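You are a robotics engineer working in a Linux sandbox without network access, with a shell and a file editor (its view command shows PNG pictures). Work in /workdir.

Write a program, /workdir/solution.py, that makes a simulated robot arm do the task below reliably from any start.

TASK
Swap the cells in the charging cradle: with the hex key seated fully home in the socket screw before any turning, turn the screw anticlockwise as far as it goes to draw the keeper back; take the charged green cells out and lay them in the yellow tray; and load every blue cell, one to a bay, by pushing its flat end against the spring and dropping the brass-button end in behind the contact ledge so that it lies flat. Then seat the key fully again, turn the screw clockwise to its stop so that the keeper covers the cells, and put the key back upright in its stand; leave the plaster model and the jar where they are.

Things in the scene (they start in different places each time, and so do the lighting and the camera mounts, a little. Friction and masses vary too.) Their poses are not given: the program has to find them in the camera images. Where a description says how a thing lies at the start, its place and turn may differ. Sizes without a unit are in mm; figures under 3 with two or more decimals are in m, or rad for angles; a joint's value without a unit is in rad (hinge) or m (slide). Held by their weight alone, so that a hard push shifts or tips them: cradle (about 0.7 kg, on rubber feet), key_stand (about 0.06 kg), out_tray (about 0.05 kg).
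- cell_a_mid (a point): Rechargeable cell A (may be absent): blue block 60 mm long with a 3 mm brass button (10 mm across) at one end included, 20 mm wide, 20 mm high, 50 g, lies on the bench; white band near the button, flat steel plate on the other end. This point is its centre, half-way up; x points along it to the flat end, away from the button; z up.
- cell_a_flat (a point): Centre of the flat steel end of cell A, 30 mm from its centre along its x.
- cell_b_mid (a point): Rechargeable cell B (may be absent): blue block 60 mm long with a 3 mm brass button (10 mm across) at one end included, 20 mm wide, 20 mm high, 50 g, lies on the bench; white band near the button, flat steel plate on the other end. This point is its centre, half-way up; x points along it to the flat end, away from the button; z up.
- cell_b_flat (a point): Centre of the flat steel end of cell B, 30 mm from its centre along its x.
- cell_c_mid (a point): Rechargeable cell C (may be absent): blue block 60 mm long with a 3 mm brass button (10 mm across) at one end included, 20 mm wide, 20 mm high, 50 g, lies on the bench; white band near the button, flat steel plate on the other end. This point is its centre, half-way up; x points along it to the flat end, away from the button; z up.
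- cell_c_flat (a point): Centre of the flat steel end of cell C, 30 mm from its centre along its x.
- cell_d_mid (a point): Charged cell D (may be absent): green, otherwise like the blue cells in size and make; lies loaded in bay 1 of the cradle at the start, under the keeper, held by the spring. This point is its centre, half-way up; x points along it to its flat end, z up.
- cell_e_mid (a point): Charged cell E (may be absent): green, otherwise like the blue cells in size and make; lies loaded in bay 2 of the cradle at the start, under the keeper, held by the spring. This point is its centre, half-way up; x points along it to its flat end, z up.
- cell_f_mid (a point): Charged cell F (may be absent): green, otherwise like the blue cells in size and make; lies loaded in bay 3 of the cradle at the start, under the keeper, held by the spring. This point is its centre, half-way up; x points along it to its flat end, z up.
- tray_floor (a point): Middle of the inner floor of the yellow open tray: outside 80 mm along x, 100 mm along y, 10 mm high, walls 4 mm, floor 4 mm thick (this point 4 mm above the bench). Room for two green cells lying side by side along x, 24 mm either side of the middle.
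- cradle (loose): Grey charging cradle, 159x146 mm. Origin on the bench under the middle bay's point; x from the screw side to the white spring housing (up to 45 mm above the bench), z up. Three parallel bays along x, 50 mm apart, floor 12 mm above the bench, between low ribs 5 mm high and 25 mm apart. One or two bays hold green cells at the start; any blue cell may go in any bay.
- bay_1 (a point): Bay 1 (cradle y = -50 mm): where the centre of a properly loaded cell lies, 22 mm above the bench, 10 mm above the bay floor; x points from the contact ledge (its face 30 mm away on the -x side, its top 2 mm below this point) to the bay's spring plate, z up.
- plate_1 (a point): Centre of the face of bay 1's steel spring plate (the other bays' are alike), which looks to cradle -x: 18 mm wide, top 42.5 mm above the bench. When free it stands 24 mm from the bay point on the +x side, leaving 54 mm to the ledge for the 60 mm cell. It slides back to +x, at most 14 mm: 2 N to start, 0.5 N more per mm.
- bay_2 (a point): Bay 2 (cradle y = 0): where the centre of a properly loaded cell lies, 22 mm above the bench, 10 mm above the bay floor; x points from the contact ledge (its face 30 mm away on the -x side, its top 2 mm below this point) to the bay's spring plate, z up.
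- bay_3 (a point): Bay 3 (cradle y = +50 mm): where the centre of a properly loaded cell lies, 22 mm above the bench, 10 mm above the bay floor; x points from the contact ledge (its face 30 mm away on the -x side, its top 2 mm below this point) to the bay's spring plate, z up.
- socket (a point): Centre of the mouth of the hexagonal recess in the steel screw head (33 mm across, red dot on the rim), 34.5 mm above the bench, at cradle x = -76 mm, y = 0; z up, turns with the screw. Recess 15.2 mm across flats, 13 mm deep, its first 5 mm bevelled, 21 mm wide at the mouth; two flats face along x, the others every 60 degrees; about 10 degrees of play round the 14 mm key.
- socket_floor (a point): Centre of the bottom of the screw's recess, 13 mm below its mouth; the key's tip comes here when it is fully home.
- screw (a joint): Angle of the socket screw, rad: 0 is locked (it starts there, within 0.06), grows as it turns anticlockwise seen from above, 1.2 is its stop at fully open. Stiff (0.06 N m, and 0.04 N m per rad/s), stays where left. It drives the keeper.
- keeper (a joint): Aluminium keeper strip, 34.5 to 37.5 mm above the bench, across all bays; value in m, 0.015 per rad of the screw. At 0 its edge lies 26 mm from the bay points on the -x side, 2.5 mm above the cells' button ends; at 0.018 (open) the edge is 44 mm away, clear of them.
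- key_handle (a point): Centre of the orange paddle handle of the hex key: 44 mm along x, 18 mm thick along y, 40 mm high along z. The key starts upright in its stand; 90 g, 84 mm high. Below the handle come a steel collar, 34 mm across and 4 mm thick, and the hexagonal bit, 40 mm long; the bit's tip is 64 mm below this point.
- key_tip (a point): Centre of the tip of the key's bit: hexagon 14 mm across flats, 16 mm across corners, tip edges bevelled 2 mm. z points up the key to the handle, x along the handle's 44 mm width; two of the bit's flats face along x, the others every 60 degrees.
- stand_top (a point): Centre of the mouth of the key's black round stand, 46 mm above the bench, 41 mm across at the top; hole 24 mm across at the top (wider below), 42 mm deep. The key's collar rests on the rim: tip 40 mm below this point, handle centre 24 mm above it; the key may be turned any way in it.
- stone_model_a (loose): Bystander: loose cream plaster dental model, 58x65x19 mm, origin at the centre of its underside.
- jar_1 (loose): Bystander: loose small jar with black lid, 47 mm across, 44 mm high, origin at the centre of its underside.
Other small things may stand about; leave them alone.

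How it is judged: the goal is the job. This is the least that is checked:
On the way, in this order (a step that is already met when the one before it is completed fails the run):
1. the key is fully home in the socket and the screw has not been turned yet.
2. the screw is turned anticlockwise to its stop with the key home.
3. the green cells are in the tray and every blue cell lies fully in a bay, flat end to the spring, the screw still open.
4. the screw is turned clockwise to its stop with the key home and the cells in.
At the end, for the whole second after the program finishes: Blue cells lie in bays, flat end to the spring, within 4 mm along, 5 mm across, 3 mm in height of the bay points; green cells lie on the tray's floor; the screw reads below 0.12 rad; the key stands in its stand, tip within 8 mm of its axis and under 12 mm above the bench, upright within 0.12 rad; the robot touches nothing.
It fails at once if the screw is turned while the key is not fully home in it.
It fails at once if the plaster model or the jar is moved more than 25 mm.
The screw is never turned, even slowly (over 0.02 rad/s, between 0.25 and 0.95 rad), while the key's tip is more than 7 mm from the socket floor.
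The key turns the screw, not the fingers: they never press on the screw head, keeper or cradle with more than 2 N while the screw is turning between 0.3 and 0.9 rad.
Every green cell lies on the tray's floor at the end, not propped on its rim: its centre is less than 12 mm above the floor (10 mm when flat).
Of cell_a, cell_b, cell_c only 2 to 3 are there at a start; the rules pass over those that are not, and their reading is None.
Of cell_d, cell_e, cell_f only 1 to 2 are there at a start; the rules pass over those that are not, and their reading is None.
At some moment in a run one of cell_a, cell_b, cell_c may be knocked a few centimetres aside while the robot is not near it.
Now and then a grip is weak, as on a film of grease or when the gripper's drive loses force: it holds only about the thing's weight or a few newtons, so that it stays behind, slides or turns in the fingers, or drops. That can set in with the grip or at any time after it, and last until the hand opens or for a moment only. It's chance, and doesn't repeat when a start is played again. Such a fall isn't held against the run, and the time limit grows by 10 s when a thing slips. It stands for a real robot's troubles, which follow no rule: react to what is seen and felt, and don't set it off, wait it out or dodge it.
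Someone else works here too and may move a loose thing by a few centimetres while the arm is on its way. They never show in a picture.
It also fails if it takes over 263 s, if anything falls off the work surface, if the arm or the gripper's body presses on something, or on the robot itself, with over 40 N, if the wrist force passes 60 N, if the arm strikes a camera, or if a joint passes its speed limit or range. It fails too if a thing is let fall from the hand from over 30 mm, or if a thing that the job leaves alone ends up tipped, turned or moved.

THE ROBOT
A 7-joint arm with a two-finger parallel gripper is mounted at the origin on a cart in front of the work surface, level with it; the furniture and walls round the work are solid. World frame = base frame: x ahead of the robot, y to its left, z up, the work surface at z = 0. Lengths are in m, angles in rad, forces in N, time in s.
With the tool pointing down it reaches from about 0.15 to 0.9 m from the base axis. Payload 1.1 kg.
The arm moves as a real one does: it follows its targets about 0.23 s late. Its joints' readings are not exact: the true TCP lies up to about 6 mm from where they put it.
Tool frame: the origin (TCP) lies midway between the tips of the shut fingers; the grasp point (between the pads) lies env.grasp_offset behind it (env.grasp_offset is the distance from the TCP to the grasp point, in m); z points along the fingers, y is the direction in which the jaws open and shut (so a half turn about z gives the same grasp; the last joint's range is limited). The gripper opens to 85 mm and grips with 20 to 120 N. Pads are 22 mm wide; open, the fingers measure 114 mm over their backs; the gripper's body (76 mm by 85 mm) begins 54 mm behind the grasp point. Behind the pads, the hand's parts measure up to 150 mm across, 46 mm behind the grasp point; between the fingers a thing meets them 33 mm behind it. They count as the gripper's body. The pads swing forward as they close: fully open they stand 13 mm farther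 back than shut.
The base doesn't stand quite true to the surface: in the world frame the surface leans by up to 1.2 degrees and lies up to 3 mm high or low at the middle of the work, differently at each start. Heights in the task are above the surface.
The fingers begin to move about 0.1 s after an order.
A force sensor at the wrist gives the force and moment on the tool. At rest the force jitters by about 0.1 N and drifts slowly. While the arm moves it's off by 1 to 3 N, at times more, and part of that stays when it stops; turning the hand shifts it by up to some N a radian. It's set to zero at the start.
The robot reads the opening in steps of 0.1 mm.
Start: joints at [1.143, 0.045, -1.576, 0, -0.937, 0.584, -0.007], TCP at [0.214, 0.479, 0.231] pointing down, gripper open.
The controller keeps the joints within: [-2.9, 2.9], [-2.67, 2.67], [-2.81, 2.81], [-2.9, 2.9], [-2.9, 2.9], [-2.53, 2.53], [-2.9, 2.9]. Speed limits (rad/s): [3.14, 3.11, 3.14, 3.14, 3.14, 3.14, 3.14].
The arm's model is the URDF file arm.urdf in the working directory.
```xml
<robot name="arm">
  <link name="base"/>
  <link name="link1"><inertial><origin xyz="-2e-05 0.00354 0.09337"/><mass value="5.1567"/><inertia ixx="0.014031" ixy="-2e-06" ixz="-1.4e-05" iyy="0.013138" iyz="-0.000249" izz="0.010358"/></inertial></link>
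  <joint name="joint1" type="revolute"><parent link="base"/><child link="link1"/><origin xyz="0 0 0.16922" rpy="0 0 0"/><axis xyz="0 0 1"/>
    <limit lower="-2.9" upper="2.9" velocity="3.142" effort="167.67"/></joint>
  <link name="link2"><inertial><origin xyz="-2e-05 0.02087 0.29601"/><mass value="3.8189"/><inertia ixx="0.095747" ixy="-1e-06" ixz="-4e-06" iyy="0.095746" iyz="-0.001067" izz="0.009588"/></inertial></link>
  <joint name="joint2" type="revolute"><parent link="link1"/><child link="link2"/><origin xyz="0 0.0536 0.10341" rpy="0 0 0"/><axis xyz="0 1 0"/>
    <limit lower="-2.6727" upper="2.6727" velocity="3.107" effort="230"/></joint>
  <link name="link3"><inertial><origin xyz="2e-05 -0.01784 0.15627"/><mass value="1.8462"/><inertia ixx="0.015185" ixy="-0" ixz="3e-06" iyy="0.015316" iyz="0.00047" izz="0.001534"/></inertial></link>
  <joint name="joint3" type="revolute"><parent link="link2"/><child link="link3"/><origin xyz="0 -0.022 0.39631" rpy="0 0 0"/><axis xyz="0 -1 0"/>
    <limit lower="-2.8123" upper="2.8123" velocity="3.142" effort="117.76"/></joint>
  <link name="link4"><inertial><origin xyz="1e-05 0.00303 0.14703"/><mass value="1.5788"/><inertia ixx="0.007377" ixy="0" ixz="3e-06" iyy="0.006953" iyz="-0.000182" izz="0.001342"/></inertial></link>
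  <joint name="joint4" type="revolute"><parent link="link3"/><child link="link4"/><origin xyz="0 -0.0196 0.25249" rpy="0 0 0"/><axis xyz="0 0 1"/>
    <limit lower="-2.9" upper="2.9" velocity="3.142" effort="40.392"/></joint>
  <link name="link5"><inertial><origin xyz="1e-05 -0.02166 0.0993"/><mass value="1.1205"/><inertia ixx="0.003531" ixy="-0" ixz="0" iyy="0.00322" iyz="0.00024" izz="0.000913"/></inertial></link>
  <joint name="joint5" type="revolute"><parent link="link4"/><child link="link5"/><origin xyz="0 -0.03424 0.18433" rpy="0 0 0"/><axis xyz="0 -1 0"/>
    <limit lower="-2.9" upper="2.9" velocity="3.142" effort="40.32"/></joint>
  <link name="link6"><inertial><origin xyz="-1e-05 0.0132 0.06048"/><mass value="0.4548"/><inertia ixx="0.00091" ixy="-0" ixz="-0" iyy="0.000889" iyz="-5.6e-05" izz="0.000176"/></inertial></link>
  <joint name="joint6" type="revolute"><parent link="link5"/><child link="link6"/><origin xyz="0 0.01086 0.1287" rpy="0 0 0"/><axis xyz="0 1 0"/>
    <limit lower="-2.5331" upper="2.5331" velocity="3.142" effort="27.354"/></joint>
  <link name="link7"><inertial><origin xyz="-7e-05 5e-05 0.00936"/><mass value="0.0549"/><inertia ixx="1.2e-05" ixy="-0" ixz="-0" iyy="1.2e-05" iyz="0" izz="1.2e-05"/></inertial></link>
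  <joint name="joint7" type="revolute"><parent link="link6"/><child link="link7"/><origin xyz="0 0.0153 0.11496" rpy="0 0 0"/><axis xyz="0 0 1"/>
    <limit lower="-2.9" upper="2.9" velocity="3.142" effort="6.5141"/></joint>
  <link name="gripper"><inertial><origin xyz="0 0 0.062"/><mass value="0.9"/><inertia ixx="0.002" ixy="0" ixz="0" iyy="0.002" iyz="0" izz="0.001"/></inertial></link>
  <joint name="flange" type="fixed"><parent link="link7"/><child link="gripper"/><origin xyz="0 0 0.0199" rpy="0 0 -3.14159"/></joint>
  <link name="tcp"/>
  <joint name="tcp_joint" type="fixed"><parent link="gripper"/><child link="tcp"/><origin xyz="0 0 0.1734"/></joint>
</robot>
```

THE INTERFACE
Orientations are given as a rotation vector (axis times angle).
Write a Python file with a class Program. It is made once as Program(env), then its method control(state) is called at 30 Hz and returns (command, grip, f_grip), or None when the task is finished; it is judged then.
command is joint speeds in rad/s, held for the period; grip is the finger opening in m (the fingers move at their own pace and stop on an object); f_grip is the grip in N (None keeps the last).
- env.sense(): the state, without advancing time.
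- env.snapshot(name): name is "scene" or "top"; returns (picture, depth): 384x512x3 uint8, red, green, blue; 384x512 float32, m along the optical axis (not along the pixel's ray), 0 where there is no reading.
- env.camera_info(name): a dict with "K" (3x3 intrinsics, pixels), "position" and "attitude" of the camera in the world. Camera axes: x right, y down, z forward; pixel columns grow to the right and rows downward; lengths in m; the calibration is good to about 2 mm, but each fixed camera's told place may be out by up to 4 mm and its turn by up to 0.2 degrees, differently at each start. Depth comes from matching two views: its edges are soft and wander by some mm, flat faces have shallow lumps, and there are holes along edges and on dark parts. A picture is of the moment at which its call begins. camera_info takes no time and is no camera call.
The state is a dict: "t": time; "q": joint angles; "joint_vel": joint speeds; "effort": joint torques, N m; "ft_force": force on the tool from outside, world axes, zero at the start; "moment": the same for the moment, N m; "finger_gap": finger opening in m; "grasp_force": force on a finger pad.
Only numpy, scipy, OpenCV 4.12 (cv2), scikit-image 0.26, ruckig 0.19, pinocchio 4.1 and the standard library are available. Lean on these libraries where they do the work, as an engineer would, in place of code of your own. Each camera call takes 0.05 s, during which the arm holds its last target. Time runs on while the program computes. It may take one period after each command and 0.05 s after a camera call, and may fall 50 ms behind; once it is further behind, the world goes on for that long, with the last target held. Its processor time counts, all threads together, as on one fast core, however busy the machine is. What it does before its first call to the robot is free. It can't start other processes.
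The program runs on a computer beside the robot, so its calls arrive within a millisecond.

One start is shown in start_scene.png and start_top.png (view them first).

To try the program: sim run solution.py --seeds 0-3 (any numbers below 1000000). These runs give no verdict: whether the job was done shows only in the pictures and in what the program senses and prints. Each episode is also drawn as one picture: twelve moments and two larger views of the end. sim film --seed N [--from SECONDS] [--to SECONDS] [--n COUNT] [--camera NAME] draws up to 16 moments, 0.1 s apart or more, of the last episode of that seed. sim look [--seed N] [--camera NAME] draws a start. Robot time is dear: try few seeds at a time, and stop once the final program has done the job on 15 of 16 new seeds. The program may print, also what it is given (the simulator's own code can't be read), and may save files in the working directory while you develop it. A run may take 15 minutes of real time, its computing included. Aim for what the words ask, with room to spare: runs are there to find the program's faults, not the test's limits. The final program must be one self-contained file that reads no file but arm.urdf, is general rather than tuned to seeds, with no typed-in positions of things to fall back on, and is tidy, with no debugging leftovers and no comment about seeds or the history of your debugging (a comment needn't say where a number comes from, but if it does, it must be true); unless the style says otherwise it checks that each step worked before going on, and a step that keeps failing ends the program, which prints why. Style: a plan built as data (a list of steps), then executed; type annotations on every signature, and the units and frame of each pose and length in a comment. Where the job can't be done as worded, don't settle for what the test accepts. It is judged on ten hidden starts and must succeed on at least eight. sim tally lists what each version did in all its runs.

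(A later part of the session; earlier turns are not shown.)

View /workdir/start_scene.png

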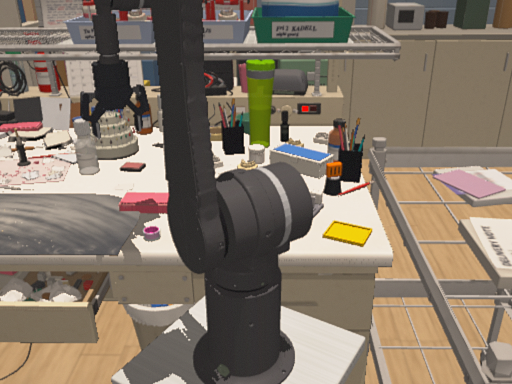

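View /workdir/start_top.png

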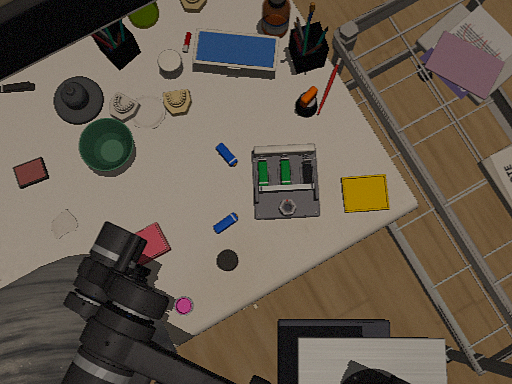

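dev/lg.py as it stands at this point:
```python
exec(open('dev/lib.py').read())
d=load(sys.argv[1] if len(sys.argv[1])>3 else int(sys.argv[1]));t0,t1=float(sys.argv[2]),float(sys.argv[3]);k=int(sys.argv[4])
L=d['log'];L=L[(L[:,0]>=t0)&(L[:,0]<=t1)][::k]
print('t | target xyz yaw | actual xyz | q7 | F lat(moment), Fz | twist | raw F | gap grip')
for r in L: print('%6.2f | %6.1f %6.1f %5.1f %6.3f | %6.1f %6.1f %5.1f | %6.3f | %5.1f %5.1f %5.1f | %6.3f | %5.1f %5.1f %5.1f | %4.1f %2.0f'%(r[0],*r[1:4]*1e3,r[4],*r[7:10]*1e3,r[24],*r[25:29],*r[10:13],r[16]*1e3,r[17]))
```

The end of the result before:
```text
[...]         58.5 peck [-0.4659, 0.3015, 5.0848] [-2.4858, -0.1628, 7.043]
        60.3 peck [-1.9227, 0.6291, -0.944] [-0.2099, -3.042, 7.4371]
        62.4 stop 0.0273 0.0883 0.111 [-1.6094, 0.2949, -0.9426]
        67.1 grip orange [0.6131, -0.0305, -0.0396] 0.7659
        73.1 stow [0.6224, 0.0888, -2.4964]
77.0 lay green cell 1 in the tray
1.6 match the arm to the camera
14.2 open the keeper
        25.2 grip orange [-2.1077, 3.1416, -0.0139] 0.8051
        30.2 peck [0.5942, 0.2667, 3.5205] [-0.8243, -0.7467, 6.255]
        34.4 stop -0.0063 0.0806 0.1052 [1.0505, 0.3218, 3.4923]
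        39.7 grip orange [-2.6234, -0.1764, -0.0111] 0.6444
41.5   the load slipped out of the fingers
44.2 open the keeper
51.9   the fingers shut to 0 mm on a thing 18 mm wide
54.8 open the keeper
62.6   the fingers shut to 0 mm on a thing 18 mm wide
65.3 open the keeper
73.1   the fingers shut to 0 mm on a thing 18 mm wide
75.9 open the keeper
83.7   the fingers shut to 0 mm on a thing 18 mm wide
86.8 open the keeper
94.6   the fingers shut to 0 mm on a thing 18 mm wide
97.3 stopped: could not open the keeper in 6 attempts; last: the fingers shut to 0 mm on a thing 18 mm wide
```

```bash
cd /workdir && for r in 7327 6415; do grep -hE "cradle \[|key \[|stand \[|stop|^[0-9]" dev/runs/*$r.txt | cut -c1-150; done; for r in 6487 6300; do grep -hE "key \[|stand \[|fallen|^[0-9]" dev/runs/*$r.txt | head -14; done; python dev/lg.py 6415 29.8 37.5 6; python - <<'E'
exec(open('dev/lib.py').read())
ims=[]
for r,c in (('6487',(.6,.08,0)),('6300',(.57,.03,0))):
    d=load(r)
    for p in [p for p in d['pics'] if 38<p['t']<45]: ims.append(overlay(p['pic'],[],c,600,4,'%.1f'%p['t']))
sheet(ims,2)
E
cp dev/runs/*6487.pkl dev/runs/*6300.pkl dev/keep/
```

View /workdir/pics/a.png

```text
        1.5 cradle [0.0142, -0.0202] 0.0014 0.0129 0.7587
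        1.5 key [0.6643, 0.1612, 0.006, -0.0065, 0.0, 0.0] 0.9642
        1.5 stand [0.6637, 0.1611] 0.7604 0.9771
1.5 match the arm to the camera
        13.8 cradle [0.0009, 0.0326] 0.0001 0.0125 0.7579
        13.8 key [0.6636, 0.1611, 0.006, -0.0096, 0.0, 0.0] 0.9609
        13.8 stand [0.6642, 0.1611] 0.7574 0.977
13.8 open the keeper
        17.5 key [0.6638, 0.1612, 0.006, -0.0106, 0.0, 0.0] 0.9579
        25.8 cradle [-0.1181, -0.1601] 0.0021 0.0141 0.7167
32.5   the key is loose in the fingers; gripping again
33.1   the key is loose in the fingers; gripping again
33.6   the key is loose in the fingers; gripping again
        37.7 stop -0.0797 0.0561 0.0843 [1.9126, -2.6019, -0.0052]
        43.2 stand [0.6636, 0.1615] 0.7938 0.8698
        53.4 cradle [-17.2044, 0.4579] 0.0159 0.1917 0.3422
        53.4 key [0.6655, 0.1622, 0.006, 0.0022, 0.0, 0.0] 0.958
        53.4 stand [0.6638, 0.1614] 0.7701 0.979
53.4 open the keeper
        57.3 key [0.6654, 0.1623, 0.006, 0.0065, 0.0, 0.0] 0.9582
        65.6 cradle [-0.6879, 0.0052] 0.0025 0.8326 0.7253
        75.0 stop 0.0119 0.0636 0.0869 [-1.2173, -0.5224, -0.5987]
        80.4 stand [0.6637, 0.1616] 0.7926 0.8654
        90.6 cradle [0.0452, 0.0098] -0.0002 1.197 0.7633
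        90.6 key [0.6644, 0.162, 0.006, -0.003, 0.0, 0.0] 0.9626
        90.6 stand [0.6637, 0.1615] 0.7582 0.9833
90.6 lay green cell 1 in the tray
        1.6 cradle [0.0855, -0.0443] 0.0003 -0.0051 0.8411
        1.6 key [0.6313, 0.2443, 0.006, 0.3222, 0.0, 0.0] 0.9611
        1.6 stand [0.6318, 0.2437] 0.7422 0.9611
1.6 match the arm to the camera
        13.6 cradle [0.0051, 0.0028] 0.0 -0.0017 0.8408
        13.6 key [0.6317, 0.2444, 0.006, 0.3209, 0.0, 0.0] 0.96
        13.6 stand [0.6319, 0.2437] 0.7389 0.9637
13.6 open the keeper
        16.5 key [0.6316, 0.2444, 0.006, 0.3241, 0.0, 0.0] 0.9612
        24.1 cradle [0.0009, -0.1242] -0.0007 0.0163 0.8347
30.2   the key is loose in the fingers; gripping again
30.8   the key is loose in the fingers; gripping again
31.4   the key is loose in the fingers; gripping again
        35.9 stop -0.0918 0.0737 0.1055 [1.0215, -0.0407, 3.2816]
        40.7 stand [0.6314, 0.2439] 0.8071 0.91
        50.2 cradle [-9.9682, -0.8612] 0.0281 0.8802 0.8425
        50.2 key [0.632, 0.2444, 0.006, -0.0016, 0.0, 0.0] 0.9716
        50.2 stand [0.6317, 0.2439] 0.7426 0.9587
50.2 open the keeper
        53.5 key [0.6319, 0.2446, 0.006, 0.0019, 0.0, 0.0] 0.9687
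        61.1 cradle [-0.4307, -0.0717] -0.001 0.8683 0.8256
        68.5 stop 0.0027 0.0624 0.0886 [-0.4756, -0.0084, 1.9219]
        73.2 stand [0.6314, 0.2441] 0.8088 0.9093
        82.6 cradle [-0.3325, -0.092] -0.0 1.2175 0.8349
        82.6 key [0.6319, 0.2448, 0.006, -0.002, 0.0, 0.0] 0.9606
        82.6 stand [0.6318, 0.244] 0.7386 0.9594
82.6 lay green cell 1 in the tray
        1.5 key [0.642, 0.1245, 0.006, 0.3608, 0.0, 0.0] 0.8652
        1.5 stand [0.6416, 0.1237] 0.7441 0.9586
1.5 match the arm to the camera
        12.9 key [0.642, 0.1246, 0.006, 0.3599, 0.0, 0.0] 0.8661
        12.9 stand [0.6416, 0.1236] 0.7479 0.9561
12.9 open the keeper
        16.4 key [0.6419, 0.1246, 0.006, 0.3579, 0.0, 0.0] 0.8665
        38.9 stand [0.6414, 0.1242] 0.7873 0.9292
41.0   the load slipped out of the fingers
        43.8 key [0.5195, 0.1149, 0.006, 2.7456, 0.0, 0.0] 0.8706
        43.8 stand [0.6417, 0.1246] 0.7895 0.9275
43.8 open the keeper
        46.1 key [0.5193, 0.115, 0.006, 2.7471, 0.0, 0.0] 0.8749
50.6   the fingers shut to 0 mm on a thing 18 mm wide
        1.6 key [0.6048, 0.0737, 0.006, 2.7338, 0.0, 0.0] 0.9716
        1.6 stand [0.604, 0.0741] 0.7257 0.9655
1.6 match the arm to the camera
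        14.2 key [0.6049, 0.0736, 0.006, 2.7283, 0.0, 0.0] 0.9689
        14.2 stand [0.6042, 0.0742] 0.72 0.9683
14.2 open the keeper
        17.6 key [0.6049, 0.0731, 0.006, 2.7463, 0.0, 0.0] 0.8626
        39.7 stand [0.6038, 0.074] 0.785 0.9228
41.5   the load slipped out of the fingers
        44.2 key [0.5456, 0.1101, 0.006, 1.5731, 0.0, 0.0] 0.7761
        44.2 stand [0.6043, 0.0745] 0.7624 0.8687
44.2 open the keeper
        47.4 key [0.5456, 0.1102, 0.006, 1.5754, 0.0, 0.0] 0.777
51.9   the fingers shut to 0 mm on a thing 18 mm wide
t | target xyz yaw | actual xyz | q7 | F lat(moment), Fz | twist | raw F | gap grip
 29.80 |  419.1  258.0  79.5  0.017 |  420.0  258.5  78.8 |  0.625 |  -1.9  -0.4   7.7 | -0.041 |  -1.6  -1.0   6.1 | 17.1 60
 30.00 |  418.6  258.3  80.0  0.117 |  419.9  258.5  78.8 |  0.535 |  -3.5  -0.3  11.7 | -0.037 |  -3.2  -0.9  10.1 | 17.1 60
 30.20 |  418.3  258.1  80.2  0.217 |  419.6  258.6  78.8 |  0.438 |  -2.1  -1.5  10.3 | -0.071 |  -0.9  -1.5   8.7 | 17.1 60
 30.40 |  418.3  258.1  80.2  0.217 |  419.1  258.5  77.8 |  0.351 |  -0.0  -0.1   1.2 |  0.012 |  -0.3  -0.3  -0.4 | 20.0  0
 30.60 |  418.3  258.1  80.2  0.217 |  418.5  258.1  78.7 |  0.320 |   0.2   0.2  -1.9 | -0.056 |   0.5   0.0  -3.5 | 20.0  2
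 30.80 |  418.3  258.1  79.4  0.219 |  418.6  258.1  80.0 |  0.313 |   0.1  -0.1  -2.1 | -0.062 |   0.3  -0.1  -3.7 | 20.0  3
 31.00 |  418.3  258.1  79.4  0.219 |  418.8  258.3  80.2 |  0.310 |  -0.0  -0.2  -2.4 | -0.049 |   0.1  -0.6  -4.0 | 20.0  3
 31.20 |  418.3  258.1  79.4  0.219 |  418.9  258.3  80.3 |  0.309 |  -0.3  -0.2  -2.1 | -0.059 |   0.0  -0.3  -3.7 | 20.0  3
 31.40 |  418.3  258.1  78.8  0.221 |  418.9  258.4  80.3 |  0.309 |  -0.3  -0.3  -2.2 | -0.054 |   0.1  -0.3  -3.8 | 20.0  3
 31.60 |  418.3  258.1  78.8  0.221 |  419.0  258.4  80.2 |  0.308 |  -0.5  -0.4  -0.2 | -0.052 |  -0.2  -0.1  -1.8 | 20.0  3
 31.80 |  418.3  258.1  78.8  0.221 |  419.0  258.4  80.2 |  0.308 |  -0.5  -0.4   0.5 | -0.062 |  -0.2  -0.2  -1.1 | 20.0  3
 32.00 |  418.7  257.9  78.9  0.226 |  419.5  258.5  80.3 |  0.307 |   0.3  -1.9   6.2 |  0.015 |   0.8  -1.7   4.6 | 17.1 59
 32.20 |  419.3  257.6  79.0  0.281 |  419.5  258.5  80.3 |  0.299 |   0.3  -2.0   6.0 | -0.011 |   1.0  -2.2   4.4 | 17.1 59
 32.40 |  419.5  257.3  79.1  0.379 |  419.5  258.4  80.3 |  0.253 |   0.4  -2.4   6.3 | -0.078 |   0.4  -3.0   4.7 | 17.1 60
 32.60 |  419.7  257.0  79.1  0.479 |  419.5  258.4  80.3 |  0.168 |   0.7  -3.0   6.1 | -0.087 |  -0.3  -3.3   4.5 | 17.1 60
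 32.80 |  419.7  256.9  79.1  0.579 |  419.6  258.4  80.3 |  0.071 |  -0.4  -2.6   6.0 | -0.100 |  -0.3  -1.9   4.4 | 17.1 60
 33.00 |  419.4  256.9  79.0  0.679 |  419.6  258.3  80.3 | -0.029 |  -0.7  -2.6   5.2 | -0.079 |  -0.3  -1.4   3.6 | 17.1 60
 33.20 |  419.4  256.8  78.9  0.779 |  419.6  258.3  80.3 | -0.129 |  -0.2  -3.3   5.4 | -0.085 |   0.1  -3.2   3.8 | 17.1 60
 33.40 |  419.4  256.5  78.8  0.879 |  419.6  258.3  80.3 | -0.229 |  -0.6  -3.2   4.8 | -0.095 |  -0.1  -2.0   3.2 | 17.1 59
 33.60 |  419.3  256.6  79.0  0.979 |  419.7  258.2  80.3 | -0.329 |  -1.0  -2.9   7.2 | -0.093 |  -0.6  -2.8   5.6 | 17.1 60
 33.80 |  419.3  256.5  79.1  1.059 |  419.7  258.2  80.3 | -0.429 |  -0.4  -3.4   6.2 | -0.092 |  -0.1  -3.1   4.6 | 17.1 60
 34.00 |  419.5  256.4  79.1  1.099 |  419.7  258.1  80.3 | -0.511 |  -0.5  -3.0   6.6 | -0.070 |  -0.5  -3.4   5.0 | 17.1 60
 34.20 |  419.4  256.5  79.2  1.139 |  419.8  258.0  80.3 | -0.562 |  -0.8  -2.5   6.4 | -0.082 |  -0.7  -2.1   4.8 | 17.1 60
 34.40 |  419.4  256.5  79.2  1.179 |  419.8  258.0  80.3 | -0.604 |  -0.5  -2.8   6.5 | -0.073 |  -0.1  -2.8   4.9 | 17.1 60
 34.60 |  419.5  256.4  79.2  1.219 |  419.8  258.0  80.3 | -0.645 |  -0.2  -3.0   6.7 | -0.077 |   0.2  -2.5   5.1 | 17.1 60
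 34.80 |  419.7  256.3  79.1  1.259 |  419.8  258.0  80.3 | -0.685 |  -0.0  -3.1   6.2 | -0.083 |   0.0  -3.1   4.6 | 17.1 60
 35.00 |  419.5  256.4  79.1  1.299 |  419.8  257.9  80.3 | -0.725 |  -0.7  -2.6   6.6 | -0.059 |  -0.7  -1.9   5.0 | 17.1 60
 35.20 |  419.6  256.5  79.2  1.339 |  419.8  257.9  80.3 | -0.765 |  -0.3  -2.7   6.8 | -0.087 |  -0.3  -1.8   5.2 | 17.1 60
 35.40 |  419.7  256.4  79.1  1.379 |  419.8  257.9  80.3 | -0.805 |  -0.0  -2.9   6.5 | -0.073 |   0.2  -2.4   4.9 | 17.1 60
 35.60 |  419.7  256.3  79.1  1.419 |  419.9  257.9  80.3 | -0.845 |  -0.2  -3.1   6.5 | -0.084 |   0.0  -3.0   4.9 | 17.1 60
 35.80 |  419.6  256.5  79.1  1.459 |  420.0  257.7  80.3 | -0.885 |  -1.0  -1.8   5.7 | -0.108 |  -0.9  -1.8   4.1 | 17.1 60
 36.00 |  419.4  256.7  78.9  1.399 |  420.1  257.6  80.3 | -0.917 |  -1.6  -0.6   4.6 | -0.119 |  -1.3  -0.3   3.0 | 17.1 59
 36.20 |  419.0  257.3  79.1  1.319 |  420.1  257.4  80.3 | -0.884 |  -2.7   0.5   6.5 |  0.069 |  -2.2   0.8   4.9 | 16.9 59
 36.40 |  418.8  257.6  79.2  1.239 |  420.1  257.4  80.3 | -0.814 |  -2.9   0.9   6.4 |  0.096 |  -2.9   1.7   4.8 | 16.9 59
 36.60 |  418.5  257.9  79.2  1.159 |  420.1  257.4  80.3 | -0.735 |  -3.2   1.3   7.3 |  0.090 |  -3.2   1.4   5.7 | 16.9 59
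 36.80 |  418.3  258.1  79.3  1.079 |  420.0  257.4  80.3 | -0.654 |  -3.5   1.7   7.0 |  0.098 |  -3.1   1.8   5.4 | 16.9 59
 37.00 |  418.1  258.4  79.4  1.026 |  420.0  257.4  80.3 | -0.574 |  -3.8   2.0   7.4 |  0.105 |  -3.7   2.2   5.8 | 16.9 59
 37.20 |  418.2  258.3  79.3  1.026 |  419.9  257.6  80.3 | -0.518 |  -2.7   0.9   7.0 |  0.098 |  -2.1   1.2   5.4 | 16.9 59
 37.40 |  417.3  257.4  82.3  1.026 |  418.9  256.8  80.3 | -0.503 |  -2.7   0.9   6.9 |  0.071 |  -2.4   1.2   5.3 | 16.9 59
```

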